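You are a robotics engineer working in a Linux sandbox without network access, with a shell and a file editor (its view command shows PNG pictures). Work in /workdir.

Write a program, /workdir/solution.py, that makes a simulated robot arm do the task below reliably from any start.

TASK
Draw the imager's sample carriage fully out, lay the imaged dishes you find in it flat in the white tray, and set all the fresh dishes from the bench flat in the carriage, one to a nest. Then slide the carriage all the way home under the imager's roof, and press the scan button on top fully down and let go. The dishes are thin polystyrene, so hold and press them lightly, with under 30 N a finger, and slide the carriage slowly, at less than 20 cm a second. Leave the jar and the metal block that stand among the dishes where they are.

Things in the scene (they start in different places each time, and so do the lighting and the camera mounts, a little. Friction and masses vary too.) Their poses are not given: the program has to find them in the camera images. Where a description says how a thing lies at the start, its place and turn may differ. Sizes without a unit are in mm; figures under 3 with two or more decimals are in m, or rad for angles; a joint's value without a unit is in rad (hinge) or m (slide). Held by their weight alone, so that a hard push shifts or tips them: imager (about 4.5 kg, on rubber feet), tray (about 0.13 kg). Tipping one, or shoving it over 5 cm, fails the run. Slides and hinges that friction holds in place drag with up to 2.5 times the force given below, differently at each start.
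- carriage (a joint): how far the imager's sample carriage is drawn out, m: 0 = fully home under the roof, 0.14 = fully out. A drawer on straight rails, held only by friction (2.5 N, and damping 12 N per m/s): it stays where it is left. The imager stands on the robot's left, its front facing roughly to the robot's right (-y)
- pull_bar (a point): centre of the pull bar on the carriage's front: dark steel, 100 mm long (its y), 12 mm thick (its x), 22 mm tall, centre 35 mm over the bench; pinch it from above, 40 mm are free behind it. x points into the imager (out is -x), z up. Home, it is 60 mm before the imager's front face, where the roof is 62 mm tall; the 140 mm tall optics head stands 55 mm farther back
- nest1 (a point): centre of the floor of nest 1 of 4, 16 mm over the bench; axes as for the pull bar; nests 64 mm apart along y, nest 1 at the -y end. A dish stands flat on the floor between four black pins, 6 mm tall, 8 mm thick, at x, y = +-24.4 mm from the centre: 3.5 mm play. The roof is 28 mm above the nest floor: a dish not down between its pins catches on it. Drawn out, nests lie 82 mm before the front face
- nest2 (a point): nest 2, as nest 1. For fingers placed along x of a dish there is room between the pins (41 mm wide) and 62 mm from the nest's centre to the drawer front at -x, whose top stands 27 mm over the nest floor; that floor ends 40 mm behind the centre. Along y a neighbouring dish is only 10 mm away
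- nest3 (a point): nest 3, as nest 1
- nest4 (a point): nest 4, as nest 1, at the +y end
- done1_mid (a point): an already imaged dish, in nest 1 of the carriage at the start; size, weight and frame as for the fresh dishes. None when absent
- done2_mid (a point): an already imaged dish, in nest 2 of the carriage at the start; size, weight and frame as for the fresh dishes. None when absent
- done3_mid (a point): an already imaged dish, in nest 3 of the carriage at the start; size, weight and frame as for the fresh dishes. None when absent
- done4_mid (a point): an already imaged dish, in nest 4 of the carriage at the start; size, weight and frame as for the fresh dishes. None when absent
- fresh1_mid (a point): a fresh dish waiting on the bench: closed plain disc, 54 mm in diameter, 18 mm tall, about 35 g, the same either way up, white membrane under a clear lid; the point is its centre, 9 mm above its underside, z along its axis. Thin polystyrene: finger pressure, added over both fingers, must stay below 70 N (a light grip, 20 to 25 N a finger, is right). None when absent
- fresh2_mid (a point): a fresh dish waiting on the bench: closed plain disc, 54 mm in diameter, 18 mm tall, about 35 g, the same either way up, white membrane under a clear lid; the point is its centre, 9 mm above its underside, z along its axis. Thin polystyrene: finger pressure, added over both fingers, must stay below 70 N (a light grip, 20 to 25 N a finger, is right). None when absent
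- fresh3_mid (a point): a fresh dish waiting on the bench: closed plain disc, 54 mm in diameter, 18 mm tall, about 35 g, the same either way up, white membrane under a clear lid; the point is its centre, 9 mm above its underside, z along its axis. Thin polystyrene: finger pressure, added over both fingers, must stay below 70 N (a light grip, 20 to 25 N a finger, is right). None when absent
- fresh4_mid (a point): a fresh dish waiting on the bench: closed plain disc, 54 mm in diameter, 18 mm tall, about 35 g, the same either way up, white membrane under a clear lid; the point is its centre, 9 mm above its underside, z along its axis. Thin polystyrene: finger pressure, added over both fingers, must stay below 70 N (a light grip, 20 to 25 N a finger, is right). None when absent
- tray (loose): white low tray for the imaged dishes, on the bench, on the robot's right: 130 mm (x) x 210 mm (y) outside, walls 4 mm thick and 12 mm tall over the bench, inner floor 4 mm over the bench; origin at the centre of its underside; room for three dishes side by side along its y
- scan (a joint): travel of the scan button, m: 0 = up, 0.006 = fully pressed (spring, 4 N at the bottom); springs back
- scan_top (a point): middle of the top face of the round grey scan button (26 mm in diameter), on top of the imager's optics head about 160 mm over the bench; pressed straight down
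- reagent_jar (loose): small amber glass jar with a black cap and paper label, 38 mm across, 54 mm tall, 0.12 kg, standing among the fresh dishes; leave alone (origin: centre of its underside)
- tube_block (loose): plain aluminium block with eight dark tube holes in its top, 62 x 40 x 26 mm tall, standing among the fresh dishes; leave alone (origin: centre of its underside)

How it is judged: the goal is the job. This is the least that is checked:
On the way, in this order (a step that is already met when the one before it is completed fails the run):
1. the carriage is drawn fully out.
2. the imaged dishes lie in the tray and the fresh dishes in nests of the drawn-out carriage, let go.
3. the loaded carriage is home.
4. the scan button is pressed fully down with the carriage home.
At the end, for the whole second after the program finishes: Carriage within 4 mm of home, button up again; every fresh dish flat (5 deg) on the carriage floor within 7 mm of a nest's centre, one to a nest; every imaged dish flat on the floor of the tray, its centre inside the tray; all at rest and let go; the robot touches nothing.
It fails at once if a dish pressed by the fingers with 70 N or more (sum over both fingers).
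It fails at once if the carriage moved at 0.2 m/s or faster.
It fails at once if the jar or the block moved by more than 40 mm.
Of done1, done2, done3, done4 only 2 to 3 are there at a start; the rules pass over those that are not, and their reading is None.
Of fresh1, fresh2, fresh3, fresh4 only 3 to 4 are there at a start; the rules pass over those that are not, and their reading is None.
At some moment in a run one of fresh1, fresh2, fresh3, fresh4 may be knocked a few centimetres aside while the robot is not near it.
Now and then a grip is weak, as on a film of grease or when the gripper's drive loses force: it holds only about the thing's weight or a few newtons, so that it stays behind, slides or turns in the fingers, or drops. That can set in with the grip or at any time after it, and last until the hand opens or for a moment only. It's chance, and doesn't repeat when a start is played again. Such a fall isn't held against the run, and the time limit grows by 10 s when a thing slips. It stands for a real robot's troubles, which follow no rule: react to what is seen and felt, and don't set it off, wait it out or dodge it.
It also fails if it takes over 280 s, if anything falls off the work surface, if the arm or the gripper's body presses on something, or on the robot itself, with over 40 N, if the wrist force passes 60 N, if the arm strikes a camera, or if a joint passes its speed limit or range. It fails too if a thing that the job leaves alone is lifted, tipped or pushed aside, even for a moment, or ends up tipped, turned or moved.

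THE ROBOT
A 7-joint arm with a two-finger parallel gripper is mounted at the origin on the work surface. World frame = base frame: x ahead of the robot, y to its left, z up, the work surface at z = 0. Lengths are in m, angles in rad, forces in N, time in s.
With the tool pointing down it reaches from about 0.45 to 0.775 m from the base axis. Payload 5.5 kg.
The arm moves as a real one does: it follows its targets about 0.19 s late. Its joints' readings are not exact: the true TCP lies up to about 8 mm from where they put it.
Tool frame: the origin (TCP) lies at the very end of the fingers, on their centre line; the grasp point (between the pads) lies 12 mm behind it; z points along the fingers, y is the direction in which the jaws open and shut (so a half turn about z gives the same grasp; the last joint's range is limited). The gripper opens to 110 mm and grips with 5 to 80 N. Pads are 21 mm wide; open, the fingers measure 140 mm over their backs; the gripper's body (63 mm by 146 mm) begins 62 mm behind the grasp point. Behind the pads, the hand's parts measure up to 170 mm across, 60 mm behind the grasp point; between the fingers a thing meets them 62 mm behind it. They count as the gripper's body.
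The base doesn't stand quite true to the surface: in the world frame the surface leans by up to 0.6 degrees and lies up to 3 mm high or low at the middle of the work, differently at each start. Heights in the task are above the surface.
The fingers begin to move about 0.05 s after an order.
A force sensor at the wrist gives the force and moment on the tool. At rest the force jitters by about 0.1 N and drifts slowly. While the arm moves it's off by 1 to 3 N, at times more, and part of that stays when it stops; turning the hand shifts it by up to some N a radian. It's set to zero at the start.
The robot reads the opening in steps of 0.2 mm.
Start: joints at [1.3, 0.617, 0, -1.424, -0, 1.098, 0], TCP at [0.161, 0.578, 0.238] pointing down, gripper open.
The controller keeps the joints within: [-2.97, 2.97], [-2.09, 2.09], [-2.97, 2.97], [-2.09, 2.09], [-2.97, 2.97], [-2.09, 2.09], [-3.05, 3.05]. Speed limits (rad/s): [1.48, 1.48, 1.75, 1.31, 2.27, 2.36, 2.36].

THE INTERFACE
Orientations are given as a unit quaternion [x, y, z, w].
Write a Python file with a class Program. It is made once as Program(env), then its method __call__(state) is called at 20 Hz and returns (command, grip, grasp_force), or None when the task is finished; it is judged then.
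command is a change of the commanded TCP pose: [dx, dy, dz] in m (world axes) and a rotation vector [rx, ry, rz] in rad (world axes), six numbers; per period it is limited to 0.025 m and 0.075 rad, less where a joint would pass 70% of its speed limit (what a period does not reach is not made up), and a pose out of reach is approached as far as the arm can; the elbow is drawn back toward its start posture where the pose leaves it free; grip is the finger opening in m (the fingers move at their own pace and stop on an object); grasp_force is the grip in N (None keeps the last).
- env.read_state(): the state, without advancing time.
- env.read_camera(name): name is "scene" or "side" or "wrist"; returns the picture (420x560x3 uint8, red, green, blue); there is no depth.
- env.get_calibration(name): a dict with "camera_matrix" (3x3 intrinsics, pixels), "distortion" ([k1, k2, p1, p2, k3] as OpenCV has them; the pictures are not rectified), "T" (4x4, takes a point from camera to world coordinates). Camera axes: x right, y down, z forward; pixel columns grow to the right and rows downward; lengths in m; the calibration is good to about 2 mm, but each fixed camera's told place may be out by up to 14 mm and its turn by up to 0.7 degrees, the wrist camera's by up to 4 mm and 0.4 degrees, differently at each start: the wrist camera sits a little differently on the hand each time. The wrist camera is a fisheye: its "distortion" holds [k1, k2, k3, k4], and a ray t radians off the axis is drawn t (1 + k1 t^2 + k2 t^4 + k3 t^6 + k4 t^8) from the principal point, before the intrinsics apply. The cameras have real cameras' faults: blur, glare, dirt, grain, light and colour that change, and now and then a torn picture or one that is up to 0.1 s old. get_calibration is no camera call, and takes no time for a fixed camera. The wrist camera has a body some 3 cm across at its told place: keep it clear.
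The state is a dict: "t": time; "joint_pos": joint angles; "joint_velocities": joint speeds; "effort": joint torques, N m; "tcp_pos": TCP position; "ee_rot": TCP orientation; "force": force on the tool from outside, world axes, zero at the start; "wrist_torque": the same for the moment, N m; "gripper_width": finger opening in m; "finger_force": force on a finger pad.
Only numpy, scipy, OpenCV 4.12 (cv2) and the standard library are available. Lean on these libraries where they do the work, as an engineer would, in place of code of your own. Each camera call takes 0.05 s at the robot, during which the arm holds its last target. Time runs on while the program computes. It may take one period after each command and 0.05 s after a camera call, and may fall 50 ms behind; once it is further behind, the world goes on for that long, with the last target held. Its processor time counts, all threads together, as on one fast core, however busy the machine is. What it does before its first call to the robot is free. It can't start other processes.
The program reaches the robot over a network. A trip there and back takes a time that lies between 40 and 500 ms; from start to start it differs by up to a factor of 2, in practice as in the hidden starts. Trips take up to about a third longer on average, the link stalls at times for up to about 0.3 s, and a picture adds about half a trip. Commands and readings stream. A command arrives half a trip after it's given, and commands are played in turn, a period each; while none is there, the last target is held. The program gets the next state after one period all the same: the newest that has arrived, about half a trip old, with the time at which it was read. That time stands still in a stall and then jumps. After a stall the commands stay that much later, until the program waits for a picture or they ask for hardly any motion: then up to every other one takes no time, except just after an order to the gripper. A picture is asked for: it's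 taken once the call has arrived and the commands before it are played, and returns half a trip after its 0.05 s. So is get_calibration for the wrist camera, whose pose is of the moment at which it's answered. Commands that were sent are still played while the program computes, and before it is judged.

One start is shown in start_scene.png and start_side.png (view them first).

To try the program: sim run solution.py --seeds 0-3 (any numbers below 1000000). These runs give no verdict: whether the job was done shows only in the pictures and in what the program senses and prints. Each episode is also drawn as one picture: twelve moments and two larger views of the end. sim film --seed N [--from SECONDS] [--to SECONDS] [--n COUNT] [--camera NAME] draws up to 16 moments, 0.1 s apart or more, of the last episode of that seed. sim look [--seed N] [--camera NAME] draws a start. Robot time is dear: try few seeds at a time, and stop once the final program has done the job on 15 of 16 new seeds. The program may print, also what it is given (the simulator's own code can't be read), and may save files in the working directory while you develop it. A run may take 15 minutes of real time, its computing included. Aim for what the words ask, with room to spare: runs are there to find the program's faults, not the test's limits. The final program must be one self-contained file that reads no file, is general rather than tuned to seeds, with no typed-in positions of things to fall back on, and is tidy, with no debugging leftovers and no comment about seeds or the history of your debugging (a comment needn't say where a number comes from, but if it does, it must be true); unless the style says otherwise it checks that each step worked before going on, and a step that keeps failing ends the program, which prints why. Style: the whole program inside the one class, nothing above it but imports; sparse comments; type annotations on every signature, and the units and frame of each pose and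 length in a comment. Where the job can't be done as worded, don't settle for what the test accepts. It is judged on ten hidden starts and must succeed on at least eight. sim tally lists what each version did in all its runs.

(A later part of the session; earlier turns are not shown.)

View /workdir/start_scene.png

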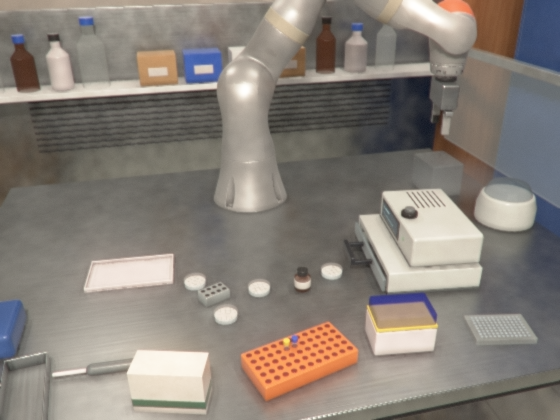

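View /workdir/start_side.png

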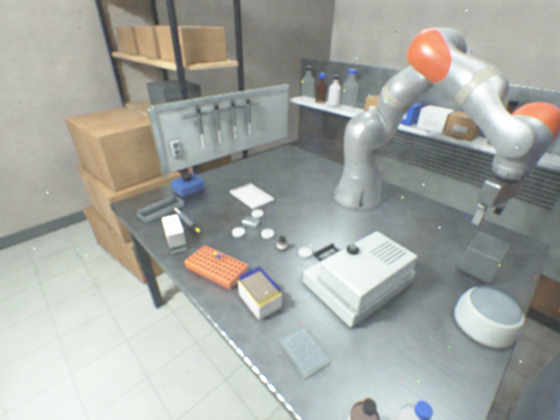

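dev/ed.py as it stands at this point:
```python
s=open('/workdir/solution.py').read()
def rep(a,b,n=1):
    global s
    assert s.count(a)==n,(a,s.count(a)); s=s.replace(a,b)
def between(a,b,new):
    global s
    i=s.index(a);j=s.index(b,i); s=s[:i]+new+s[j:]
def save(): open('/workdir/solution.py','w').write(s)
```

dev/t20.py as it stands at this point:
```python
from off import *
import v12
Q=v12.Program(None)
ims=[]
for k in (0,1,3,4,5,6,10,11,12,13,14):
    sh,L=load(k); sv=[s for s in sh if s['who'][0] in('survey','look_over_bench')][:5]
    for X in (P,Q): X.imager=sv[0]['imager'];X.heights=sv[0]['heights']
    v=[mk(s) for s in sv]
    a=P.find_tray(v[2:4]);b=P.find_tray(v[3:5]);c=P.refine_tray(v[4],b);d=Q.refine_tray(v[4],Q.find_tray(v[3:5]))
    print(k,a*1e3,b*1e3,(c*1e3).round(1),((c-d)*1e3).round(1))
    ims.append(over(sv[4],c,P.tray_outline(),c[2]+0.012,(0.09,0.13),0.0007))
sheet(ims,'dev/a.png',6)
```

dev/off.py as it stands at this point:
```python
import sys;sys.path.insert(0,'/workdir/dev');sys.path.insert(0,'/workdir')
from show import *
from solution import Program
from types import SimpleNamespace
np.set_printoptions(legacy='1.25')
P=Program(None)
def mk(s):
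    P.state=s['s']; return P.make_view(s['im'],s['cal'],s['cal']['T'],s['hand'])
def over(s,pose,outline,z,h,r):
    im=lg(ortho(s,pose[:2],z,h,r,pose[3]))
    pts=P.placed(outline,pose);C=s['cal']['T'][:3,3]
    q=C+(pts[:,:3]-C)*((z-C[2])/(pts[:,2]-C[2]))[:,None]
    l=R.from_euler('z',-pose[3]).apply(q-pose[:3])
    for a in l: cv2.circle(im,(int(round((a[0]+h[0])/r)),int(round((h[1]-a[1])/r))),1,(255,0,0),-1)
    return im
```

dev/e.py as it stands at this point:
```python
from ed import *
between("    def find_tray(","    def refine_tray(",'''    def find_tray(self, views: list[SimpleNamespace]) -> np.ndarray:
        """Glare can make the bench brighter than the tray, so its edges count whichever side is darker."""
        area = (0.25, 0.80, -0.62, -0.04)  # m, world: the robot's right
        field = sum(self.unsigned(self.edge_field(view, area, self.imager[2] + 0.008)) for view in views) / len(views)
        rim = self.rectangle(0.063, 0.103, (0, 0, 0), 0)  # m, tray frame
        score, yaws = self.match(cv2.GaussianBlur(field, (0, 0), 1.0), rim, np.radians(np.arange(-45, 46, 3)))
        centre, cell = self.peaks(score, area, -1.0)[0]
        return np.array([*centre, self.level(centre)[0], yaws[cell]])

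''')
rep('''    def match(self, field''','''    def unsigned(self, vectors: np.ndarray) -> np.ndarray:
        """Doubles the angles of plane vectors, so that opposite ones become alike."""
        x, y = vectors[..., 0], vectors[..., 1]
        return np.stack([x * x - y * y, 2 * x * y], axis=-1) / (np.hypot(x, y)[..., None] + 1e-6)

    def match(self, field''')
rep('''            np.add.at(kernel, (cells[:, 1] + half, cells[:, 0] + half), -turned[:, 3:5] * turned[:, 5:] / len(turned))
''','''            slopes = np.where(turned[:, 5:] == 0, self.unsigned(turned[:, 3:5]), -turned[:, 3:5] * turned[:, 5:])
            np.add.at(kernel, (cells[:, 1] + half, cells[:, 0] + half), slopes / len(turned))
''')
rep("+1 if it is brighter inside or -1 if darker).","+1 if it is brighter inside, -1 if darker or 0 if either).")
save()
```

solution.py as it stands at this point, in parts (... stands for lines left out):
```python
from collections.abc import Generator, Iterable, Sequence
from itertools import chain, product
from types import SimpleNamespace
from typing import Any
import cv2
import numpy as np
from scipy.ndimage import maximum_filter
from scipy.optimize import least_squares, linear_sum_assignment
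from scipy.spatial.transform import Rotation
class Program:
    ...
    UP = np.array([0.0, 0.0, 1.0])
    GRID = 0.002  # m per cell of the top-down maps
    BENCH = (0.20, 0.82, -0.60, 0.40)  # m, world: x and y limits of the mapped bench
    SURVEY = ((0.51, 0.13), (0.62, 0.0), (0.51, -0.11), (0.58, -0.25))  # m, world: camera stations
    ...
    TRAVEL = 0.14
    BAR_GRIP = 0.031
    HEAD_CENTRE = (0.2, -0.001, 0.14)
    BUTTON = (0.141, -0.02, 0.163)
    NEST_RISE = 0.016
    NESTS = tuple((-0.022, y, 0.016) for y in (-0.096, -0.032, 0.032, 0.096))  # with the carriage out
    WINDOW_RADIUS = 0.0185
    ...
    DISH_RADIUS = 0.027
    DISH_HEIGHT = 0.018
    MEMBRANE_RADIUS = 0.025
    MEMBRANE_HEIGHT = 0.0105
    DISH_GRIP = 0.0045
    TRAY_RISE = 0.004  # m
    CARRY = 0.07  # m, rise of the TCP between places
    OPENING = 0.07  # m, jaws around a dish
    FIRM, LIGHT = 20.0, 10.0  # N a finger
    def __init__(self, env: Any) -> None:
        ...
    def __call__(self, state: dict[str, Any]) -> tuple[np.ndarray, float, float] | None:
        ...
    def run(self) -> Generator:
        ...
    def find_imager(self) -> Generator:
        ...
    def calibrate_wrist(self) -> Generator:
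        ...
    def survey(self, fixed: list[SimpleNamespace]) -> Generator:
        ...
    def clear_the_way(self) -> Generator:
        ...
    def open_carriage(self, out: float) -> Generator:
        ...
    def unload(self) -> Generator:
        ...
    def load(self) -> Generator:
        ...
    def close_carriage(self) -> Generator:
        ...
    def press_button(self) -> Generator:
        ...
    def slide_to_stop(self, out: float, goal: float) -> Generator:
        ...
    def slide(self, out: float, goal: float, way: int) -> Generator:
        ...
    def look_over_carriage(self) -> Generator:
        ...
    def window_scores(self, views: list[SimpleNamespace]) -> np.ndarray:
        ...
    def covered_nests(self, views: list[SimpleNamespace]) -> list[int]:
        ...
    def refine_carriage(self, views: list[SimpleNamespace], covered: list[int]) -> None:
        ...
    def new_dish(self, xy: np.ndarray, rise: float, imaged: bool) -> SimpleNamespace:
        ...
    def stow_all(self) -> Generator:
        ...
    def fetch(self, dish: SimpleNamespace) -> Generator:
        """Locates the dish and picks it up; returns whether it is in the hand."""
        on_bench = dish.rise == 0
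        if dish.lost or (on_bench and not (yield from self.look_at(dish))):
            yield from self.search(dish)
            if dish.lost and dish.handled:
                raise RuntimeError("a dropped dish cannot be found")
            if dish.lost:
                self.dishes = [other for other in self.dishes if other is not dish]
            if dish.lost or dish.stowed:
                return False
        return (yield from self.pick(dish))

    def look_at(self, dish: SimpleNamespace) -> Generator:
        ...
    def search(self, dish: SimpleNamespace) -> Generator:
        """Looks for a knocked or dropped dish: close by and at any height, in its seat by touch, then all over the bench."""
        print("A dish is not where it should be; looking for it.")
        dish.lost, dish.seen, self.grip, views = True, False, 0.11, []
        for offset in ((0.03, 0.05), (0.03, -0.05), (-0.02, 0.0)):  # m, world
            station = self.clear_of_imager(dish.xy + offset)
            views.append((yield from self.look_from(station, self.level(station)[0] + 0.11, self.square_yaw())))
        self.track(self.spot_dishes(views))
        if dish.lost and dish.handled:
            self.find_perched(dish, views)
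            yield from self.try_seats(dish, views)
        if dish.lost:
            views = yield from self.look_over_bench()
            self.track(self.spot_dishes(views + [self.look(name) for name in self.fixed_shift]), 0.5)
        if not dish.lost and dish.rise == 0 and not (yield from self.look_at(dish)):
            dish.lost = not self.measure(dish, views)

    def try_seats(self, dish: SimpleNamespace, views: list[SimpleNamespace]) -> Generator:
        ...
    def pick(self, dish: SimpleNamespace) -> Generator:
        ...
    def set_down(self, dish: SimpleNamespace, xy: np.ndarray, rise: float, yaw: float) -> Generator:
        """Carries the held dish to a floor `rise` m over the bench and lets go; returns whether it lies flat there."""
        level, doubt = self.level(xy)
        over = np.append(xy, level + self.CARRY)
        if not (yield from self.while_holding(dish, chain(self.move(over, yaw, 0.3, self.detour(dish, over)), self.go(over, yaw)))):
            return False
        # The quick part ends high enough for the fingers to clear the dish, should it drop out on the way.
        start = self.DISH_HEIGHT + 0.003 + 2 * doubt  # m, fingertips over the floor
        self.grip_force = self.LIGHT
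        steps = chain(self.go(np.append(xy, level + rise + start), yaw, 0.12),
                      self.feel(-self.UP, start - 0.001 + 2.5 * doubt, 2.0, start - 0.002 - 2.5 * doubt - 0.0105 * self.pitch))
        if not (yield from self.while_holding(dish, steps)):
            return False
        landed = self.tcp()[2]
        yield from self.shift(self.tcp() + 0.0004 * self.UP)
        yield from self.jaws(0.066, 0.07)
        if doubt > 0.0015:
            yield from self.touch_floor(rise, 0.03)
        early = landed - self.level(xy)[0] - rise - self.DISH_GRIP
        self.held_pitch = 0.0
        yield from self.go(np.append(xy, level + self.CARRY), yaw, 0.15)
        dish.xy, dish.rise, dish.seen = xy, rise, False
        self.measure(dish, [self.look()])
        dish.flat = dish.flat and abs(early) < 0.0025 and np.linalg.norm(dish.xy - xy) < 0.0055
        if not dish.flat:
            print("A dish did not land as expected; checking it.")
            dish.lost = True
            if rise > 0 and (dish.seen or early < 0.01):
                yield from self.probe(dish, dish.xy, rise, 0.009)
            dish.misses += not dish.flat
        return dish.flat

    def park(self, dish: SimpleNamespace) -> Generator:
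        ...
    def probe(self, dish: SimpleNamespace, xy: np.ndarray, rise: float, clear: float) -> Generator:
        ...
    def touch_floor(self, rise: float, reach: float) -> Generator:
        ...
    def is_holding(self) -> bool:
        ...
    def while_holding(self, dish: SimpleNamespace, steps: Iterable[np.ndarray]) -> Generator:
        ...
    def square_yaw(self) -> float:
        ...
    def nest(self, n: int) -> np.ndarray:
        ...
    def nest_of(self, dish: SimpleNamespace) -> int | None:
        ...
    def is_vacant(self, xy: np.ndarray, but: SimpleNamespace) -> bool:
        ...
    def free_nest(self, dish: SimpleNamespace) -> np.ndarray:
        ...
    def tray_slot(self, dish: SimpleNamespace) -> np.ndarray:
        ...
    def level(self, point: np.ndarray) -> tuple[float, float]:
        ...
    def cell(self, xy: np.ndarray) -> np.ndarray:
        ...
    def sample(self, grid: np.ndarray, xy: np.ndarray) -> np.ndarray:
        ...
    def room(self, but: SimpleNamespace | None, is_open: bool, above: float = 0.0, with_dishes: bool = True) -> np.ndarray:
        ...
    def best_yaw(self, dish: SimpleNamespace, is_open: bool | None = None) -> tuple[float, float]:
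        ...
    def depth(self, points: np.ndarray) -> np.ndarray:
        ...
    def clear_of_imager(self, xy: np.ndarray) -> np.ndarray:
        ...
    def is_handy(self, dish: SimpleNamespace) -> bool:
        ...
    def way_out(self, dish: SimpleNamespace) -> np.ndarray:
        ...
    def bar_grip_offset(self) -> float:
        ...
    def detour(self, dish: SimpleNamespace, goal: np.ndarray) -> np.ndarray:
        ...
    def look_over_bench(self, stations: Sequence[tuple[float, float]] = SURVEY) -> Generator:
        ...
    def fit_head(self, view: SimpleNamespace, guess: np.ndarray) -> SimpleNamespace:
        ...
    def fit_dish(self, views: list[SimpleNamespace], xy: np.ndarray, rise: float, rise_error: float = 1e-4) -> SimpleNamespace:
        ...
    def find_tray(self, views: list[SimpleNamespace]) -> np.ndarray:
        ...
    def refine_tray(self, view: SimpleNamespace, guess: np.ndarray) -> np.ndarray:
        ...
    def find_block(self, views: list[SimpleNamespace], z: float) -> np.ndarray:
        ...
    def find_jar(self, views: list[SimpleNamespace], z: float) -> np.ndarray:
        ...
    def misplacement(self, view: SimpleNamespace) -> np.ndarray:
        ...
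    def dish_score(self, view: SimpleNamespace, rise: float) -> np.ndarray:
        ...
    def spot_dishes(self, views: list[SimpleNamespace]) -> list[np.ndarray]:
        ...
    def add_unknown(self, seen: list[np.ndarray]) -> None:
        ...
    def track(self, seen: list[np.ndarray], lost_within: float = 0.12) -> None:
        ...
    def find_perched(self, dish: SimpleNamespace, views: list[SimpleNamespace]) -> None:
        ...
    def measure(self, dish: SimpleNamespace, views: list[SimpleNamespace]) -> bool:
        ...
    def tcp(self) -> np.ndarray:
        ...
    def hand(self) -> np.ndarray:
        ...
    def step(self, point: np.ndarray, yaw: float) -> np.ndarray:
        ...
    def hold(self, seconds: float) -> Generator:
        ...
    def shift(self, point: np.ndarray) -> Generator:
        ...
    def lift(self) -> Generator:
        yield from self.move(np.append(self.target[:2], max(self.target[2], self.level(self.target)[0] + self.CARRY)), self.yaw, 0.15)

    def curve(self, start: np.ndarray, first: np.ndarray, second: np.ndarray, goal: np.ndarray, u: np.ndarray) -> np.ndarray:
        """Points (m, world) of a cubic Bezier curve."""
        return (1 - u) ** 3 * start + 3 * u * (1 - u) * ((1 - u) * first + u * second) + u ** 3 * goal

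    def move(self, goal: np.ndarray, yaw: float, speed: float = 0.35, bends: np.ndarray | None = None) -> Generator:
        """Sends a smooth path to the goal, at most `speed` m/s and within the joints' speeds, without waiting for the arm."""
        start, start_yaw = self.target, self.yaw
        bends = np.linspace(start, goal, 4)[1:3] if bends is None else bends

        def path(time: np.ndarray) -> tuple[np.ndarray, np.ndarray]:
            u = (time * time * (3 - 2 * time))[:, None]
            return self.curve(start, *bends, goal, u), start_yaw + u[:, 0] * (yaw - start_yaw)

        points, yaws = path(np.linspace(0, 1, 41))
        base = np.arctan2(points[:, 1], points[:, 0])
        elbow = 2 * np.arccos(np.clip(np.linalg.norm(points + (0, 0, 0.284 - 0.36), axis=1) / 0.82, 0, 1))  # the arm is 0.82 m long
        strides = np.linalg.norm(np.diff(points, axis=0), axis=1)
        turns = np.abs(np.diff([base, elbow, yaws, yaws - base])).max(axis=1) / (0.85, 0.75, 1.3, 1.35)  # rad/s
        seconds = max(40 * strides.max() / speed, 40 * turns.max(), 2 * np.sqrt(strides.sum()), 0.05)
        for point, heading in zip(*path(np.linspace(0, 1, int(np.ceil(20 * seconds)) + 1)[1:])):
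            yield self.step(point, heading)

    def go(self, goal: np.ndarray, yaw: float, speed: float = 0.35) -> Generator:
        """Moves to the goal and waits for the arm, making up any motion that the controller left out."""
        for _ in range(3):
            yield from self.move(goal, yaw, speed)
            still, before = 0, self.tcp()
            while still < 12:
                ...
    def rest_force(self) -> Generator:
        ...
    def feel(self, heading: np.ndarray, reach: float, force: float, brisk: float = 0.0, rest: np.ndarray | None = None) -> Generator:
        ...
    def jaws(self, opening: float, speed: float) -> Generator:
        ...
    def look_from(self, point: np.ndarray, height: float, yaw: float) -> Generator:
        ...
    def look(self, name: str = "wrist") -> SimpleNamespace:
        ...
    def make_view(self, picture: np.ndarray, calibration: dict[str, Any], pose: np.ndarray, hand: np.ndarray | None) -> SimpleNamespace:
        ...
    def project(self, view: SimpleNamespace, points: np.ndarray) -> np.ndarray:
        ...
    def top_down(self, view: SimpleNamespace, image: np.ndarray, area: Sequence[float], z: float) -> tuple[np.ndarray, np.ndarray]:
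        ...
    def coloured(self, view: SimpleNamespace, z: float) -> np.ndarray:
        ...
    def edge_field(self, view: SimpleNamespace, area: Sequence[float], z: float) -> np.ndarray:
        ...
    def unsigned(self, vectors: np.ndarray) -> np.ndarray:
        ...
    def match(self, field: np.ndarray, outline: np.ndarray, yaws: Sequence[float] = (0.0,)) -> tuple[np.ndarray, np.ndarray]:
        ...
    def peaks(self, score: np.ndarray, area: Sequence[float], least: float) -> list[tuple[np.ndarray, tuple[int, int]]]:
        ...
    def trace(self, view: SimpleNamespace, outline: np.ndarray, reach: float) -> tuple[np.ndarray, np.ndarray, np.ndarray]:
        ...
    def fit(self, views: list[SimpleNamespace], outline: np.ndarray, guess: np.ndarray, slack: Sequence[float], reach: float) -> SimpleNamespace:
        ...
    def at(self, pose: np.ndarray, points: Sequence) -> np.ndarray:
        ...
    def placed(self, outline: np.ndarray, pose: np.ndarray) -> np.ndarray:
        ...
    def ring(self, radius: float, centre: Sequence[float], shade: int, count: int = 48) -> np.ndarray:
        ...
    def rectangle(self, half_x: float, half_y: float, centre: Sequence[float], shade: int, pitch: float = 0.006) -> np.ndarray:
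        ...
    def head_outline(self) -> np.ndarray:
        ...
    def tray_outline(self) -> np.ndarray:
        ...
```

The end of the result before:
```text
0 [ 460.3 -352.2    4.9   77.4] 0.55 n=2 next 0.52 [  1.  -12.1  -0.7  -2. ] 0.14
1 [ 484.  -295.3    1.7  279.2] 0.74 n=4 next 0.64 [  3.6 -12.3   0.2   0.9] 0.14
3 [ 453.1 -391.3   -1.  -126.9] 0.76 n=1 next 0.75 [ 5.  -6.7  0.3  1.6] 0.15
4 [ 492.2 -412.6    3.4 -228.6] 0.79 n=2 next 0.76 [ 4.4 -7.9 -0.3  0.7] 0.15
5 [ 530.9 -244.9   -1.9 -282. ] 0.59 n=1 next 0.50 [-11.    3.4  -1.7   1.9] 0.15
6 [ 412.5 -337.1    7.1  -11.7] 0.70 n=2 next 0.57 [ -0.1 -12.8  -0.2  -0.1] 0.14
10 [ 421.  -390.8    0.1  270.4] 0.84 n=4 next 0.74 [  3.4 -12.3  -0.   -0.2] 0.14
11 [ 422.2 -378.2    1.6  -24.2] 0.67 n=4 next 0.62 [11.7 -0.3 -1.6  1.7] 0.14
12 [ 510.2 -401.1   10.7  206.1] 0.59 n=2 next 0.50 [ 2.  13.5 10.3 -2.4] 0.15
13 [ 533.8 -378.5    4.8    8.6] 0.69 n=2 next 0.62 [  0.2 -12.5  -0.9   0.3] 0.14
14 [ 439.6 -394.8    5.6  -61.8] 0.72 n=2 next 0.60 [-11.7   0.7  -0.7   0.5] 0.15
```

```bash
cd /workdir && cat > dev/e.py <<'E'
from ed import *
between("    def find_tray(","    def refine_tray(",'''    def find_tray(self, views: list[SimpleNamespace]) -> np.ndarray:
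        """Glare can make the bench brighter than the tray, so it is first sought by edges of either sign."""
        area, turns = (0.25, 0.80, -0.62, -0.04), np.radians(np.arange(-45, 46, 3))  # m, world: the robot's right
        fields, outline = [self.edge_field(view, area, self.imager[2] + 0.008) for view in views], self.tray_outline()
        rim = self.rectangle(0.063, 0.103, (0, 0, 0), 0)  # m, tray frame
        rough = self.match(cv2.GaussianBlur(sum(map(self.unsigned, fields)), (0, 0), 1.0), rim, turns)[0]
        score, yaws = self.match(sum(fields), outline[outline[:, 5] > 0], turns)
        centre, cell = self.peaks(score + (maximum_filter(rough, 17) == rough.max()) * 10, area, 0.0)[0]
        return np.array([*centre, self.level(centre)[0], yaws[cell]])

''')
save()
E
cd dev && python3 e.py && cd .. && python3 dev/t20.py
```

```text
0 [ 460.     -350.        7.5983   52.3599] [ 460.     -352.        7.5941  104.7198] [ 460.3 -352.2    4.8   77.5] [0. 0. 0. 0.]
1 [ 482.     -296.        2.1802  261.7994] [ 484.     -296.        2.1802  261.7994] [ 484.1 -295.3    1.7  279.2] [0. 0. 0. 0.]
3 [ 456.     -396.        2.8386 -157.0796] [ 458.     -398.        2.837  -104.7198] [ 458.1 -398.    -0.7 -125.3] [0. 0. 0. 0.]
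4 [ 496.     -414.        1.4155 -209.4395] [ 492.     -414.        1.4155 -209.4395] [ 492.2 -412.6    3.4 -228.5] [0. 0. 0. 0.]
5 [ 532.     -244.        5.1156 -261.7994] [ 532.     -246.        5.113  -261.7994] [ 530.9 -244.9   -1.7 -281.4] [0. 0. 0. 0.]
6 [ 412.     -336.        7.3797    0.    ] [ 412.     -338.        7.3754    0.    ] [ 412.5 -337.1    7.1  -11.5] [0. 0. 0. 0.]
10 [ 420.     -388.        2.1788  261.7994] [ 420.     -390.        2.1777  261.7994] [ 421.  -390.8    0.1  270.4] [0. 0. 0. 0.]
11 [ 424.     -384.       -3.0221    0.    ] [ 422.    -376.      -3.029    0.   ] [ 422.2 -378.2    1.6  -24.2] [0. 0. 0. 0.]
12 [ 500.     -404.        4.1537  157.0796] [ 504.     -394.        4.1664  209.4395] [ 510.2 -401.1   10.8  206.2] [0. 0. 0. 0.]
13 [ 534.     -378.        4.3929    0.    ] [ 534.     -378.        4.3929    0.    ] [ 533.8 -378.5    4.8    8.7] [0. 0. 0. 0.]
14 [ 436.     -394.        1.7614  -52.3599] [ 438.     -394.        1.7615  -52.3599] [ 439.6 -394.7    5.6  -61.7] [0. 0. 0. 0.]
```

```bash
cd /workdir && grep -v -E "fit measure|fit_head" dev/last.txt | cut -c1-200 | awk '/^seed 12/,/^seed 13/' ; grep -E "^seed|Done|Stopped" dev/last.txt | cut -c1-300
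```

```text
seed 12: ran (231.67 s, 2.36 s of it while the program computed)
  peaks (forces smoothed over 0.04 s; joint_speed as a share of its limit): {'wrist_N': 17.57, 'joint_speed': 0.56}
  printed:
    saved 95405
      16.7 tray [ 0.504  -0.394   0.0042  0.2094] [ 0.5102 -0.4011  0.0108  0.2062]
      16.7 imager [0.4916 0.2814 0.0049 1.422 ] block [ 0.552  -0.24    0.0042  1.9199] jar [ 0.596 -0.04 ] {'scene': array([-0.026, -0.002,  0.   ]), 'side': array([ 0.002, -0.002,  0.   ])} ['F(488.
      22.0 pick F(488.3 99.3 r0.0 flat seen) [-0.149  0.065]
      31.4 feel 7.2s hit moved 14.7 rise -1.6 doubt 4.4
      39.2 feel 4.0s hit moved 18.0 rise 4.5 doubt 0.7
      41.4 set_down [0.48 0.07] True F(479.8 69.4 r0.0 flat seen)
      51.8 feel 2.4s hit moved 6.1 rise 31.4 doubt 0.7
      53.2 slide (0.14112114311800233, True) drag 6.2
      55.8 covered [1, 2, 3]
      55.8 fit refine_carriage d [ 4.8  0.1 -0.7  0. ] sup 0.78 1.00
      55.8 pick I(395.5 271.4 r16.0 flat seen) [-0.149  0.01 ]
      62.2 feel 4.3s hit moved 8.6 rise 13.1 doubt 1.5
      75.8 feel 6.4s hit moved 20.1 rise 9.8 doubt 2.5
      79.3 feel 2.6s hit moved 4.7 rise 5.5 doubt 2.5
      80.9 set_down [ 0.4971 -0.3385] True I(497.0 -337.2 r4.0 flat seen)
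      80.9 pick I(461.3 261.2 r16.0 flat seen) [-0.149  0.01 ]
      95.8 feel 3.2s hit moved 14.9 rise 11.8 doubt 0.8
    A dish did not land as expected; checking it.
      104.8 feel 5.5s hit moved 10.5 rise 22.2 doubt 0.8
      105.7 set_down [ 0.5233 -0.4637] True I(523.2 -462.8 r4.0 flat seen)
      105.7 pick I(522.6 255.3 r16.0 flat seen) [-0.149  0.01 ]
      122.9 feel 4.5s hit moved 17.6 rise 8.9 doubt 0.7
      125.0 set_down [ 0.5102 -0.4011] True I(510.0 -400.1 r4.0 flat seen)
      129.7 covered []
      129.7 fit refine_carriage d [-0.9 -0.4  2.   3. ] sup 0.75 0.88
      131.9 pick F(479.7 69.7 r0.0 flat seen) [0.668 0.022]
      142.6 feel 4.0s hit moved 18.4 rise 21.0 doubt 1.2
      144.6 set_down [0.5871 0.2443] True F(587.4 243.4 r16.0 flat seen)
      146.3 pick F(707.1 -13.6 r0.0 flat seen) [-0.107  0.059]
      151.6 feel 3.0s hit moved 5.6 rise 0.8 doubt 1.8
      160.5 feel 3.9s hit moved 17.7 rise 20.3 doubt 0.5
      162.5 set_down [0.5238 0.2536] True F(523.5 253.3 r16.0 flat seen)
      164.3 pick F(514.4 -39.4 r0.0 flat seen) [-0.164  0.048]
      175.2 feel 3.7s hit moved 17.6 rise 20.4 doubt 0.5
      177.2 set_down [0.4605 0.2629] True F(461.4 262.2 r16.0 flat seen)
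      180.2 search F(372.0 -276.0 r0.0 flat)
    A dish is not where it should be; looking for it.
      190.6 searched F(372.0 -276.0 r0.0 flat lost)
      192.6 pick F(449.3 -266.5 r0.0 flat seen) [-1.233  0.023]
      205.7 feel 4.9s hit moved 17.9 rise 20.3 doubt 0.6
      207.7 set_down [0.3971 0.2722] True F(397.4 271.7 r16.0 flat seen)
      209.9 covered [0, 1, 2, 3]
      218.5 feel 2.0s hit moved 5.5 rise 31.5 doubt 0.5
      219.9 slide (-0.00040878224410499767, True) drag 6.1
      226.3 feel 1.9s hit moved 6.7 rise 162.3 doubt 0.7
      228.9 feel 2.6s hit moved 4.9 rise 156.1 doubt 0.7
    Done: dishes swapped, carriage home, scan button pressed.
seed 13: ran (212.42 s, 2.13 s of it while the program computed)
seed 12 drawn, picture: /workdir/pics/film_27_12.png
seed 13 drawn, picture: /workdir/pics/film_27_13.png
seed 6: ran (205.96 s, 2.1 s of it while the program computed)
    Done: dishes swapped, carriage home, scan button pressed.
seed 12: ran (231.67 s, 2.36 s of it while the program computed)
    Done: dishes swapped, carriage home, scan button pressed.
seed 13: ran (212.42 s, 2.13 s of it while the program computed)
    Done: dishes swapped, carriage home, scan button pressed.
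seed 14: ran (189.11 s, 2.13 s of it while the program computed)
    Done: dishes swapped, carriage home, scan button pressed.
seed 6 drawn, picture: /workdir/pics/film_27_6.png
seed 12 drawn, picture: /workdir/pics/film_27_12.png
seed 13 drawn, picture: /workdir/pics/film_27_13.png
seed 14 drawn, picture: /workdir/pics/film_27_14.png
```

```bash
cd /workdir && cat > dev/t22.py <<'E'
from off import *
sh,L=load(12)
for r in L[(L[:,0]>105)&(L[:,0]<146)][::6]: print('%.2f tcp %s tgt-tcp %s w %.1f'%(r[0],(r[1:4]*1e3).round(1),((r[4:7]-r[1:4])*1e3).round(1),r[13]*1e3))
E
python3 dev/t22.py
```

```text
105.03 tcp [ 523.2 -462.8   29.5] tgt-tcp [ 0.1 -0.   4.4] w 0.4
105.33 tcp [ 523.2 -462.9   33.7] tgt-tcp [-0.   0.  11.3] w 0.4
105.64 tcp [ 523.1 -462.8   47. ] tgt-tcp [ 0.1 -0.1 29.8] w 0.4
105.93 tcp [ 523.4 -462.4   73.5] tgt-tcp [-0.2 18.4  3.2] w 32.8
106.24 tcp [ 523.2 -442.7   76.6] tgt-tcp [-0.1 50.1  0.2] w 69.9
106.53 tcp [ 523.6 -394.    76.8] tgt-tcp [-0.5 77.6  0.1] w 70.1
106.83 tcp [ 523.9 -319.2   76.8] tgt-tcp [-0.9 95.9  0.1] w 70.1
107.14 tcp [ 524.2 -224.3   76.9] tgt-tcp [ -1.3 103.2   0.1] w 70.1
107.43 tcp [ 524.2 -125.5   77. ] tgt-tcp [ -1.4 107.9   0.1] w 70.1
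107.73 tcp [524.1 -22.5  77. ] tgt-tcp [ -1.4 101.9   0.1] w 70.1
108.04 tcp [523.8  76.8  77.1] tgt-tcp [-1.2 85.2  0. ] w 70.1
108.34 tcp [523.5 159.3  77.2] tgt-tcp [-0.8 63.3  0. ] w 70.1
108.63 tcp [523.  218.6  77.2] tgt-tcp [-0.4 34.6  0. ] w 70.1
108.94 tcp [522.6 250.7  77.2] tgt-tcp [-0.   4.6  0. ] w 70.1
109.23 tcp [522.6 255.1  77.2] tgt-tcp [ 0.   0.2 -3. ] w 70.1
109.54 tcp [522.7 255.4  72.5] tgt-tcp [ -0.1  -0.1 -28.4] w 70.1
109.83 tcp [522.7 255.4  50.7] tgt-tcp [ -0.1  -0.1 -28. ] w 70.1
110.14 tcp [522.5 255.3  25.9] tgt-tcp [ 0.1  0.  -3.2] w 70.1
110.44 tcp [522.6 255.3  22.8] tgt-tcp [ 0.  -0.  -0.1] w 70.1
110.74 tcp [522.6 255.3  22.7] tgt-tcp [ 0. -0. -0.] w 60.0
111.04 tcp [522.6 255.3  22.7] tgt-tcp [ 0. -0.  1.] w 53.3
111.34 tcp [522.5 255.3  23.4] tgt-tcp [ 0.1  0.  25. ] w 53.3
111.64 tcp [522.6 255.3  42.6] tgt-tcp [ 0.2  0.1 29.6] w 53.3
111.93 tcp [522.9 255.5  69.1] tgt-tcp [7.7 3.  3.1] w 53.3
112.24 tcp [529.  257.8  72.1] tgt-tcp [17.8  5.2  0.1] w 53.3
112.54 tcp [543.7 262.2  72.2] tgt-tcp [21.5  1.2  0.1] w 53.3
112.84 tcp [561.8 263.4  72.2] tgt-tcp [ 17.9 -10.1   0.2] w 53.3
113.14 tcp [577.1 255.4  72.4] tgt-tcp [  8.1 -27.4   0.3] w 53.3
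113.44 tcp [584.4 233.   72.6] tgt-tcp [ -5.2 -48.    0.4] w 53.3
113.74 tcp [580.7 193.2  72.9] tgt-tcp [-18.8 -68.5   0.5] w 53.3
113.96 tcp [570.9 153.5  73.2] tgt-tcp [ -34.9 -103.     0.7] w 53.3
114.34 tcp [543.6  70.3  73.8] tgt-tcp [ -37.1 -102.3    0.6] w 53.3
114.63 tcp [516.9  -5.7  74.2] tgt-tcp [ -38.  -110.5    0.7] w 53.3
114.93 tcp [488.5 -89.5  74.7] tgt-tcp [ -30.2 -105.8    0.6] w 53.3
115.24 tcp [ 464.8 -172.5   75.2] tgt-tcp [-16.5 -91.3   0.5] w 53.3
115.53 tcp [ 451.6 -242.2   75.6] tgt-tcp [ -1.5 -75.7   0.4] w 53.3
115.83 tcp [ 449.4 -301.    75.9] tgt-tcp [ 12.6 -55.6   0.3] w 53.3
116.14 tcp [ 458.3 -345.8   76.1] tgt-tcp [ 21.5 -35.5   0.2] w 53.3
116.44 tcp [ 474.5 -374.6   76.2] tgt-tcp [ 23.  -20.2   0.1] w 53.3
116.74 tcp [ 492.4 -391.2   76.2] tgt-tcp [16.2 -9.3  0. ] w 53.3
117.04 tcp [ 505.7 -399.    76.2] tgt-tcp [ 4.5 -2.1  0. ] w 53.3
117.33 tcp [ 509.9 -400.9   76.2] tgt-tcp [ 0.3 -0.2 -1. ] w 53.3
117.63 tcp [ 510.2 -401.1   75.9] tgt-tcp [  0.    0.  -30.1] w 53.5
117.93 tcp [ 510.3 -401.2   56.1] tgt-tcp [ -0.1   0.1 -23.4] w 53.5
118.24 tcp [ 510.1 -401.    34.6] tgt-tcp [ 0.1 -0.1 -1.9] w 53.5
118.53 tcp [ 510.2 -401.1   32.8] tgt-tcp [ 0.  -0.  -0.3] w 53.5
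118.83 tcp [ 510.2 -401.1   32.7] tgt-tcp [ 0.  -0.  -1.6] w 53.5
119.14 tcp [ 510.2 -401.1   31.4] tgt-tcp [ 0.  -0.  -1.6] w 53.5
119.44 tcp [ 510.2 -401.1   30.2] tgt-tcp [ 0.  -0.  -1.6] w 53.5
119.73 tcp [ 510.2 -401.1   29. ] tgt-tcp [ 0.  -0.  -1.6] w 53.5
120.03 tcp [ 510.2 -401.1   27.8] tgt-tcp [ 0.  -0.  -1.6] w 53.5
120.34 tcp [ 510.2 -401.1   26.5] tgt-tcp [ 0.  -0.  -1.6] w 53.5
120.64 tcp [ 510.2 -401.1   25.2] tgt-tcp [ 0.  -0.  -1.6] w 53.5
120.94 tcp [ 510.2 -401.1   24. ] tgt-tcp [ 0.  -0.  -1.6] w 53.5
121.24 tcp [ 510.2 -401.1   22.8] tgt-tcp [ 0.  -0.  -1.6] w 53.5
121.54 tcp [ 510.2 -401.1   21.5] tgt-tcp [ 0.  -0.  -1.6] w 53.5
121.84 tcp [ 510.2 -401.1   20.3] tgt-tcp [ 0.  -0.  -1.6] w 53.5
122.13 tcp [ 510.2 -401.1   19.1] tgt-tcp [ 0.  -0.  -1.6] w 53.5
122.43 tcp [ 510.2 -401.1   17.8] tgt-tcp [ 0.  -0.  -1.6] w 53.5
122.74 tcp [ 510.2 -401.1   16.1] tgt-tcp [ 0.  -0.  -1.5] w 53.5
123.03 tcp [ 510.2 -401.2   14.8] tgt-tcp [-0.1  0.1  0.7] w 53.5
123.34 tcp [ 510.1 -401.1   15.4] tgt-tcp [ 0.  -0.   0.1] w 53.5
123.63 tcp [ 510.2 -401.1   15.5] tgt-tcp [ 0. -0.  0.] w 63.7
123.94 tcp [ 510.2 -401.1   15.6] tgt-tcp [ 0.  -0.  13.6] w 66.0
124.24 tcp [ 510.1 -401.1   32.5] tgt-tcp [ 0.1 -0.  35.5] w 66.0
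124.54 tcp [ 510.3 -401.2   67.2] tgt-tcp [-0.1  0.1  9.1] w 66.0
124.83 tcp [ 510.2 -401.1   75.8] tgt-tcp [-0.   0.   0.4] w 66.0
125.28 tcp [ 510.1 -399.6   76.3] tgt-tcp [-0.9 18.7  0.6] w 104.8
125.58 tcp [ 509.  -375.1   77. ] tgt-tcp [-2.6 48.7  1.5] w 110.0
125.88 tcp [ 506.5 -318.3   78.8] tgt-tcp [-4.2 71.9  2.3] w 110.0
126.18 tcp [ 502.8 -236.9   81.4] tgt-tcp [-5.4 86.8  2.7] w 110.0
126.48 tcp [ 498.2 -139.8   84.4] tgt-tcp [-6.1 93.6  2.9] w 110.0
126.78 tcp [493.  -36.3  87.7] tgt-tcp [-6.1 92.4  2.9] w 110.0
127.08 tcp [487.7  64.6  90.8] tgt-tcp [-5.5 83.3  2.6] w 110.0
127.38 tcp [482.8 154.4  93.6] tgt-tcp [-4.3 66.   2.1] w 110.0
127.68 tcp [478.9 224.1  95.8] tgt-tcp [-2.6 40.4  1.3] w 110.0
127.98 tcp [476.4 264.6  97.1] tgt-tcp [-0.6  9.1  0.3] w 110.0
128.28 tcp [475.8 273.3  97.4] tgt-tcp [0.  0.4 0. ] w 110.0
128.70 tcp [472.  274.2  97.3] tgt-tcp [-39.9   6.   -0.3] w 110.0
129.00 tcp [424.7 281.9  96.9] tgt-tcp [-46.1   6.4  -0.4] w 110.0
129.30 tcp [381.8 288.   96.5] tgt-tcp [-4.9  0.5 -0.1] w 110.0
129.81 tcp [376.9 288.5  96.5] tgt-tcp [ 0.5 -2.8 -0.2] w 110.0
130.11 tcp [378.  281.7  96. ] tgt-tcp [  5.4 -32.6  -2.4] w 70.4
130.41 tcp [384.9 242.3  93.1] tgt-tcp [  8.9 -56.4  -4.1] w 70.1
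130.71 tcp [395.7 178.8  88.4] tgt-tcp [  9.6 -62.7  -4.5] w 70.1
131.01 tcp [406.8 110.7  83.4] tgt-tcp [  7.8 -51.1  -3.7] w 70.1
131.31 tcp [415.2  57.7  79.6] tgt-tcp [  3.2 -21.4  -1.6] w 70.1
131.60 tcp [418.2  37.9  78.1] tgt-tcp [ 0.3 -1.6 -0.1] w 70.1
132.02 tcp [418.5  36.5  78. ] tgt-tcp [18.3  9.9  0. ] w 70.1
132.32 tcp [443.3  49.6  78. ] tgt-tcp [34.9 19.3  0. ] w 70.1
132.62 tcp [475.9  67.6  78. ] tgt-tcp [3.8 2.1 0. ] w 70.1
132.92 tcp [479.5  69.6  78. ] tgt-tcp [ 0.2  0.1 -2.4] w 70.1
133.22 tcp [479.7  69.7  73.3] tgt-tcp [ -0.1  -0.  -24.6] w 70.1
133.52 tcp [479.8  69.8  46.8] tgt-tcp [ -0.1  -0.1 -30.4] w 70.1
133.82 tcp [479.7  69.7  17. ] tgt-tcp [-0.  -0.1 -9.4] w 70.1
134.12 tcp [479.6  69.7   8. ] tgt-tcp [ 0.1 -0.  -0.4] w 70.1
134.43 tcp [479.7  69.7   7.5] tgt-tcp [ 0. -0. -0.] w 62.0
134.72 tcp [479.7  69.7   7.5] tgt-tcp [ 0. -0. -0.] w 53.3
135.03 tcp [479.6  69.7   7.6] tgt-tcp [ 0.1 -0.   5.9] w 53.3
135.32 tcp [479.6  69.7  17.1] tgt-tcp [ 0.1  0.  35. ] w 53.3
135.62 tcp [479.9  69.7  53. ] tgt-tcp [-0.2  0.3 20. ] w 53.3
135.93 tcp [479.8  71.   71.8] tgt-tcp [3.4 7.3 1.2] w 53.3
136.22 tcp [484.8  78.   72.9] tgt-tcp [21.8  1.4  0. ] w 53.3
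136.53 tcp [510.2  79.5  72.9] tgt-tcp [37.2  9.8 -0. ] w 53.3
136.82 tcp [548.7  93.   72.8] tgt-tcp [29.8 55.3  0. ] w 53.3
137.12 tcp [578.5 152.8  72.8] tgt-tcp [ 8.4 76.2  0. ] w 53.3
137.42 tcp [586.8 226.6  72.8] tgt-tcp [ 0.3 17.7  0. ] w 53.3
137.72 tcp [587.1 243.6  72.8] tgt-tcp [0.  0.8 0. ] w 53.3
138.03 tcp [587.1 244.3  72. ] tgt-tcp [ -0.    0.  -20.1] w 53.5
138.32 tcp [587.1 244.3  51.3] tgt-tcp [ 0.  -0.  -9.1] w 53.5
138.62 tcp [587.  244.3  42.6] tgt-tcp [ 0.1  0.  -0.4] w 53.5
138.93 tcp [587.1 244.3  42.2] tgt-tcp [ 0. -0. -1.] w 53.5
139.22 tcp [587.1 244.3  41. ] tgt-tcp [ 0.   0.  -1.5] w 53.5
139.52 tcp [587.1 244.3  39.5] tgt-tcp [ 0.  -0.  -1.5] w 53.5
139.82 tcp [587.1 244.3  37.8] tgt-tcp [ 0.  -0.  -1.5] w 53.5
140.12 tcp [587.1 244.4  36.2] tgt-tcp [ 0.  -0.  -1.5] w 53.5
140.43 tcp [587.1 244.3  34.6] tgt-tcp [ 0.  -0.  -1.5] w 53.5
140.72 tcp [587.1 244.3  33. ] tgt-tcp [ 0.   0.  -1.5] w 53.5
141.03 tcp [587.1 244.3  31.4] tgt-tcp [ 0.   0.  -1.5] w 53.5
141.32 tcp [587.1 244.3  29.8] tgt-tcp [ 0.  -0.  -1.5] w 53.5
141.62 tcp [587.1 244.3  28.3] tgt-tcp [ 0.  -0.  -1.5] w 53.5
141.93 tcp [587.1 244.3  26.6] tgt-tcp [ 0.  -0.  -1.5] w 53.5
142.22 tcp [587.1 244.3  25. ] tgt-tcp [ 0.  -0.  -1.2] w 53.5
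142.53 tcp [587.1 244.3  23.9] tgt-tcp [ 0.  -0.  -0.5] w 53.5
142.82 tcp [587.1 244.3  23.8] tgt-tcp [-0.   0.   0.4] w 53.5
143.12 tcp [587.  244.4  24.2] tgt-tcp [ 0. -0.  0.] w 53.5
143.43 tcp [587.  244.4  24.2] tgt-tcp [ 0. -0. -0.] w 65.4
143.72 tcp [587.  244.3  24.8] tgt-tcp [ 0.1  0.  23.7] w 66.0
144.02 tcp [587.1 244.4  50.8] tgt-tcp [-0. -0. 22.] w 66.0
144.32 tcp [587.2 244.4  71.5] tgt-tcp [-0.1 -0.1  1.3] w 66.0
144.74 tcp [587.1 244.2  72.8] tgt-tcp [  5.  -22.5   0.7] w 68.5
145.05 tcp [594.7 211.4  73.9] tgt-tcp [ 17.2 -77.9   2.5] w 70.1
145.35 tcp [615.1 123.6  76.7] tgt-tcp [ 17.8 -83.8   2.6] w 70.1
145.65 tcp [634.2  36.7  79.4] tgt-tcp [  6.3 -31.1   1. ] w 70.1
145.95 tcp [640.1   7.3  80.3] tgt-tcp [ 0.4 -1.7  0.1] w 70.1
```

```bash
cd /workdir && cat > dev/t23.py <<'E'
from off import *
from itertools import product
for k in map(int,sys.argv[1:]):
    sh,L=load(k); sv=[s for s in sh if s['who'][0] in('survey','look_over_bench')][:5]
    P.imager=sv[0]['imager'];P.heights=sv[0]['heights'];P.dishes=[];P.jar=None
    v=[mk(s) for s in sv]; P.tray=P.refine_tray(v[4],P.find_tray(v[3:5])); z=P.level(P.tray)[0]
    col=(sum(P.coloured(x,z) for x in v)>1).astype(np.uint8); P.clutter=cv2.morphologyEx(col,cv2.MORPH_OPEN,np.ones((17,17)))
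    P.block=P.find_block(v[:4],z); jar=P.find_jar(v[:4]+[mk(s) for s in sh if s['hand'] is None][:2],z)
    P.heights=sh[-1]['heights']
    q=L[:,16:]; s0=sv[0]; yaw0=np.arctan2(*-s0['hand'][1::-1,0]); j=s0['s']['joint_pos']; c=yaw0-(j[0]+j[2]-j[6]-j[4]*0)
    res={'fb':(9,0),'fj':(9,0),'db':(9,0),'dj':(9,0)}
    def db(p):
        l=R.from_euler('z',-P.block[3]).apply(p-P.block[:3]); return np.linalg.norm(np.maximum(abs(l[:,:2])-(0.031,0.02),0),axis=1).min()
    for r in L:
        h=r[3]-P.level(r[1:4])[0]
        if h>0.062: continue
        yaw=r[16]+r[18]-r[22]+c; w=r[13]/2
        f=P.at(np.array([*r[1:4],yaw]),list(product((-0.0105,0,0.0105),(-w-0.015,-w,w,w+0.015),[0])))
        cand={'fj':np.linalg.norm(f[:,:2]-jar,axis=1).min()-0.019}
        if h<0.028: cand['fb']=db(f)
        if abs(r[13]-0.0535)<0.002 and r[14]>3:
            cand['dj']=np.linalg.norm(r[1:3]-jar)-0.046
            if h<0.032: cand['db']=db(r[None,1:4])-0.027
        for n,d in cand.items():
            if d<res[n][0]: res[n]=(d,r[0])
    print(k,{n:'%.0f@%.0f'%(d*1e3,t) for n,(d,t) in res.items()})
E
python3 dev/t23.py 0 1 4 5 6 10 11 12 13 14
```

```text
0 {'fb': '60@164', 'fj': '32@164', 'db': '51@166', 'dj': '54@166'}
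1 {'fb': '23@133', 'fj': '25@133', 'db': '47@134', 'dj': '33@135'}
4 {'fb': '37@142', 'fj': '39@87', 'db': '60@143', 'dj': '35@30'}
5 {'fb': '32@130', 'fj': '34@130', 'db': '34@131', 'dj': '34@131'}
6 {'fb': '49@168', 'fj': '58@116', 'db': '46@132', 'dj': '82@133'}
10 {'fb': '46@84', 'fj': '36@99', 'db': '48@86', 'dj': '57@90'}
11 {'fb': '83@147', 'fj': '26@133', 'db': '92@149', 'dj': '5@133'}
12 {'fb': '35@194', 'fj': '54@168', 'db': '51@74', 'dj': '40@168'}
13 {'fb': '34@145', 'fj': '30@131', 'db': '57@147', 'dj': '8@132'}
14 {'fb': '24@138', 'fj': '26@107', 'db': '36@142', 'dj': '38@109'}
```

```bash
cd /workdir && cat > dev/t24.py <<'E'
from off import *
sh,L=load(11)
for r in L[(L[:,0]>130)&(L[:,0]<136)][::3]: print('%.2f tcp %s f %s w %.1f'%(r[0],(r[1:4]*1e3).round(1),r[7:10].round(1),r[13]*1e3))
ims=[]
for s in sh:
    if s['hand'] is not None and (s['s']['t']<16 or 100<s['s']['t']<175) and np.linalg.norm(s['cal']['T'][:2,3]-L[L[:,0]>132][0,1:3])<0.2:
        im=lg(ortho(s,L[L[:,0]>132][0,1:3],0.012,(0.1,0.1),0.0007)); cv2.putText(im,'%.0f'%s['s']['t'],(5,20),0,0.6,(255,0,0),2); ims.append(im)
sheet(ims,'dev/a.png',4)
E
python3 dev/t24.py
```

View /workdir/dev/a.png

```text
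130.02 tcp [428.1 -40.3  74.6] f [-0.3  0.1  0.1] w 70.1
130.33 tcp [428.3 -40.1  74.7] f [-0.6  0.1  0.2] w 70.1
130.48 tcp [433.1 -41.9  74.6] f [-2.3  0.8  0.1] w 70.1
130.63 tcp [451.6 -48.5  74.6] f [-1.2  0.4 -0.1] w 70.1
130.78 tcp [476.4 -57.5  74.6] f [0.4 0.4 0.2] w 70.1
130.93 tcp [492.9 -63.8  74.7] f [ 0.7 -0.4  0.3] w 70.1
131.07 tcp [497.6 -65.5  74.6] f [ 0.  -0.1 -0. ] w 70.1
131.19 tcp [498.6 -65.9  74.7] f [-0.3  0.1  0.3] w 70.1
131.38 tcp [499.  -66.   74.7] f [-0.4  0.2  0.3] w 70.1
131.53 tcp [499.1 -66.1  74.2] f [-0.3  0.5  0.8] w 70.1
131.68 tcp [499.1 -66.1  69.5] f [-0.4  0.1  1.1] w 70.1
131.83 tcp [499.1 -66.1  57.3] f [-0.2  0.3  0.5] w 70.1
131.98 tcp [499.2 -66.1  41.6] f [-0.4  0.4  0.2] w 70.1
132.13 tcp [499.1 -66.1  25.3] f [-0.2  0.6 -0. ] w 70.1
132.28 tcp [499.1 -66.1  12.4] f [-0.3  0.5 -0.1] w 70.1
132.43 tcp [499.  -66.    6.1] f [-0.2  0.3 -0.1] w 70.1
132.58 tcp [499.  -66.1   4.6] f [-0.4  0.1  0.1] w 70.1
132.73 tcp [499.  -66.1   4.2] f [-0.3  0.1  0.3] w 70.1
132.88 tcp [499.  -66.1   4.2] f [-0.3  0.1  0.3] w 64.3
133.03 tcp [499.  -66.1   4.2] f [-0.4 -0.2  0.2] w 54.6
133.18 tcp [499.  -66.1   4.2] f [-0.3  0.1  0.2] w 53.3
133.33 tcp [499.  -66.1   4.2] f [-0.4  0.2  0.4] w 53.3
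133.48 tcp [498.9 -66.1   4.2] f [ 0.2  0.2 -0.4] w 53.3
133.63 tcp [497.2 -66.1   5.5] f [-0.6  0.2 -0.3] w 53.3
133.78 tcp [496.2 -66.   11.2] f [-0.6  0.2 -1.8] w 53.3
133.93 tcp [496.1 -66.1  26. ] f [ 0.   0.  -0.9] w 53.3
134.08 tcp [496.2 -66.1  45.5] f [-0.5  0.4 -0.6] w 53.3
134.23 tcp [496.3 -66.1  61.4] f [-0.2  0.   1.2] w 53.3
134.38 tcp [491.8 -64.2  67.8] f [ 1.6 -0.9  0.7] w 53.3
134.53 tcp [471.4 -54.3  69.2] f [ 0.6 -1.3 -0.4] w 53.3
134.68 tcp [442.8 -36.1  69.4] f [-1.7 -0.5  0.7] w 53.3
134.83 tcp [423.3 -12.6  69.3] f [-1.7  0.5 -0.1] w 53.3
134.98 tcp [423.5  14.1  69. ] f [-2.   0.2 -0.5] w 53.3
135.13 tcp [441.2  44.3  68.6] f [-0.9 -0.4 -0.1] w 53.3
135.28 tcp [463.1  79.2  68.2] f [ 0.4 -0.2  0.1] w 53.3
135.43 tcp [474.3 116.3  68. ] f [1.5 0.3 0.1] w 53.3
135.53 tcp [472.6 143.6  67.8] f [ 1.7 -0.7 -0.7] w 53.3
135.73 tcp [449.9 193.4  67.6] f [-1.6  2.9 -0.2] w 53.3
135.88 tcp [435.4 212.3  67.6] f [-1.9  1.9  0.3] w 53.3
```

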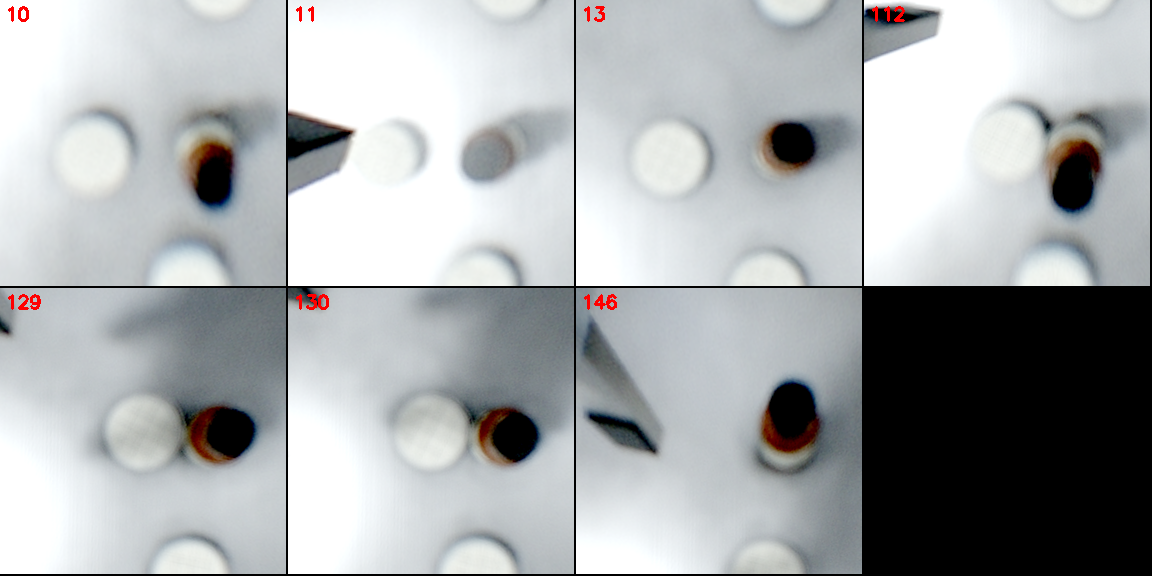

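```bash
cd /workdir && cat > dev/e.py <<'E'
from ed import *
rep('''            yield from self.search(dish)
            if dish.lost and dish.handled:''','''            dish.lost = True
            # A dish knocked during the survey is listed twice; with more listed than can exist, a missing one is the double.
            if dish.handled or sum(not other.imaged for other in self.dishes) <= len(self.NESTS):
                yield from self.search(dish)
            if dish.lost and dish.handled:''')
rep("dish.lost, dish.seen, self.grip, views = True, False, 0.11, []","dish.seen, self.grip, views = False, 0.11, []")
rep("(0.85, 0.75, 1.3, 1.35)","(0.95, 0.82, 1.4, 1.45)")
rep("speed: float = 0.35","speed: float = 0.42",2)
save()
E
cd dev && python3 e.py && cd .. && sed -n 321,338p solution.py
```

```text
    def fetch(self, dish: SimpleNamespace) -> Generator:
        """Locates the dish and picks it up; returns whether it is in the hand."""
        on_bench = dish.rise == 0
        if dish.lost or (on_bench and not (yield from self.look_at(dish))):
            dish.lost = True
            # A dish knocked during the survey is listed twice; with more listed than can exist, a missing one is the double.
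            if dish.handled or sum(not other.imaged for other in self.dishes) <= len(self.NESTS):
                yield from self.search(dish)
            if dish.lost and dish.handled:
                raise RuntimeError("a dropped dish cannot be found")
            if dish.lost:
                self.dishes = [other for other in self.dishes if other is not dish]
            if dish.lost or dish.stowed:
                return False
        return (yield from self.pick(dish))

    def look_at(self, dish: SimpleNamespace) -> Generator:
        """Measures the dish from straight above, following it if it has moved; returns whether it was seen."""
```

```bash
cd /workdir && python3 - <<'E'
import ast,re
s=open('solution.py').read(); t=ast.parse(s)
print([type(n).__name__ for n in t.body])
for f in ast.walk(t):
    if isinstance(f,ast.FunctionDef):
        if f.returns is None or any(a.annotation is None and a.arg!='self' for a in f.args.args): print('unannotated',f.name)
        if len(re.findall(r'\b'+f.name+r'\b',s))<2: print('unused fn',f.name)
        names=[n.id for n in ast.walk(f) if isinstance(n,ast.Name) and isinstance(n.ctx,ast.Load)]
        for n in ast.walk(f):
            if isinstance(n,ast.Name) and isinstance(n.ctx,ast.Store) and n.id not in names and n.id!='_': print('unused var',f.name,n.id)
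        for a in f.args.args:
            if a.arg not in names and a.arg!='self': print('unused arg',f.name,a.arg)
    if isinstance(f,(ast.Import,ast.ImportFrom)):
        for a in f.names:
            n=a.asname or a.name
            if len(re.findall(r'\b'+n+r'\b',s))<2: print('unused import',n)
for c in set(re.findall(r'\b[A-Z][A-Z_]{2,}\b',s)):
    if 'self.'+c not in s: print('const',c)
print(max(map(len,s.splitlines())), [i+1 for i,l in enumerate(s.splitlines()) if len(l)>140])
E
```

```text
['ImportFrom', 'ImportFrom', 'ImportFrom', 'ImportFrom', 'Import', 'Import', 'ImportFrom', 'ImportFrom', 'ImportFrom', 'ClassDef']
unused fn __init__
unused fn __call__
const TCP
const MORPH_CLOSE
const INTER_LINEAR
const MORPH_OPEN
const INTER_NEAREST
const TM_CCORR
const INTER_CUBIC
157 [541, 544, 606, 722, 963]
```

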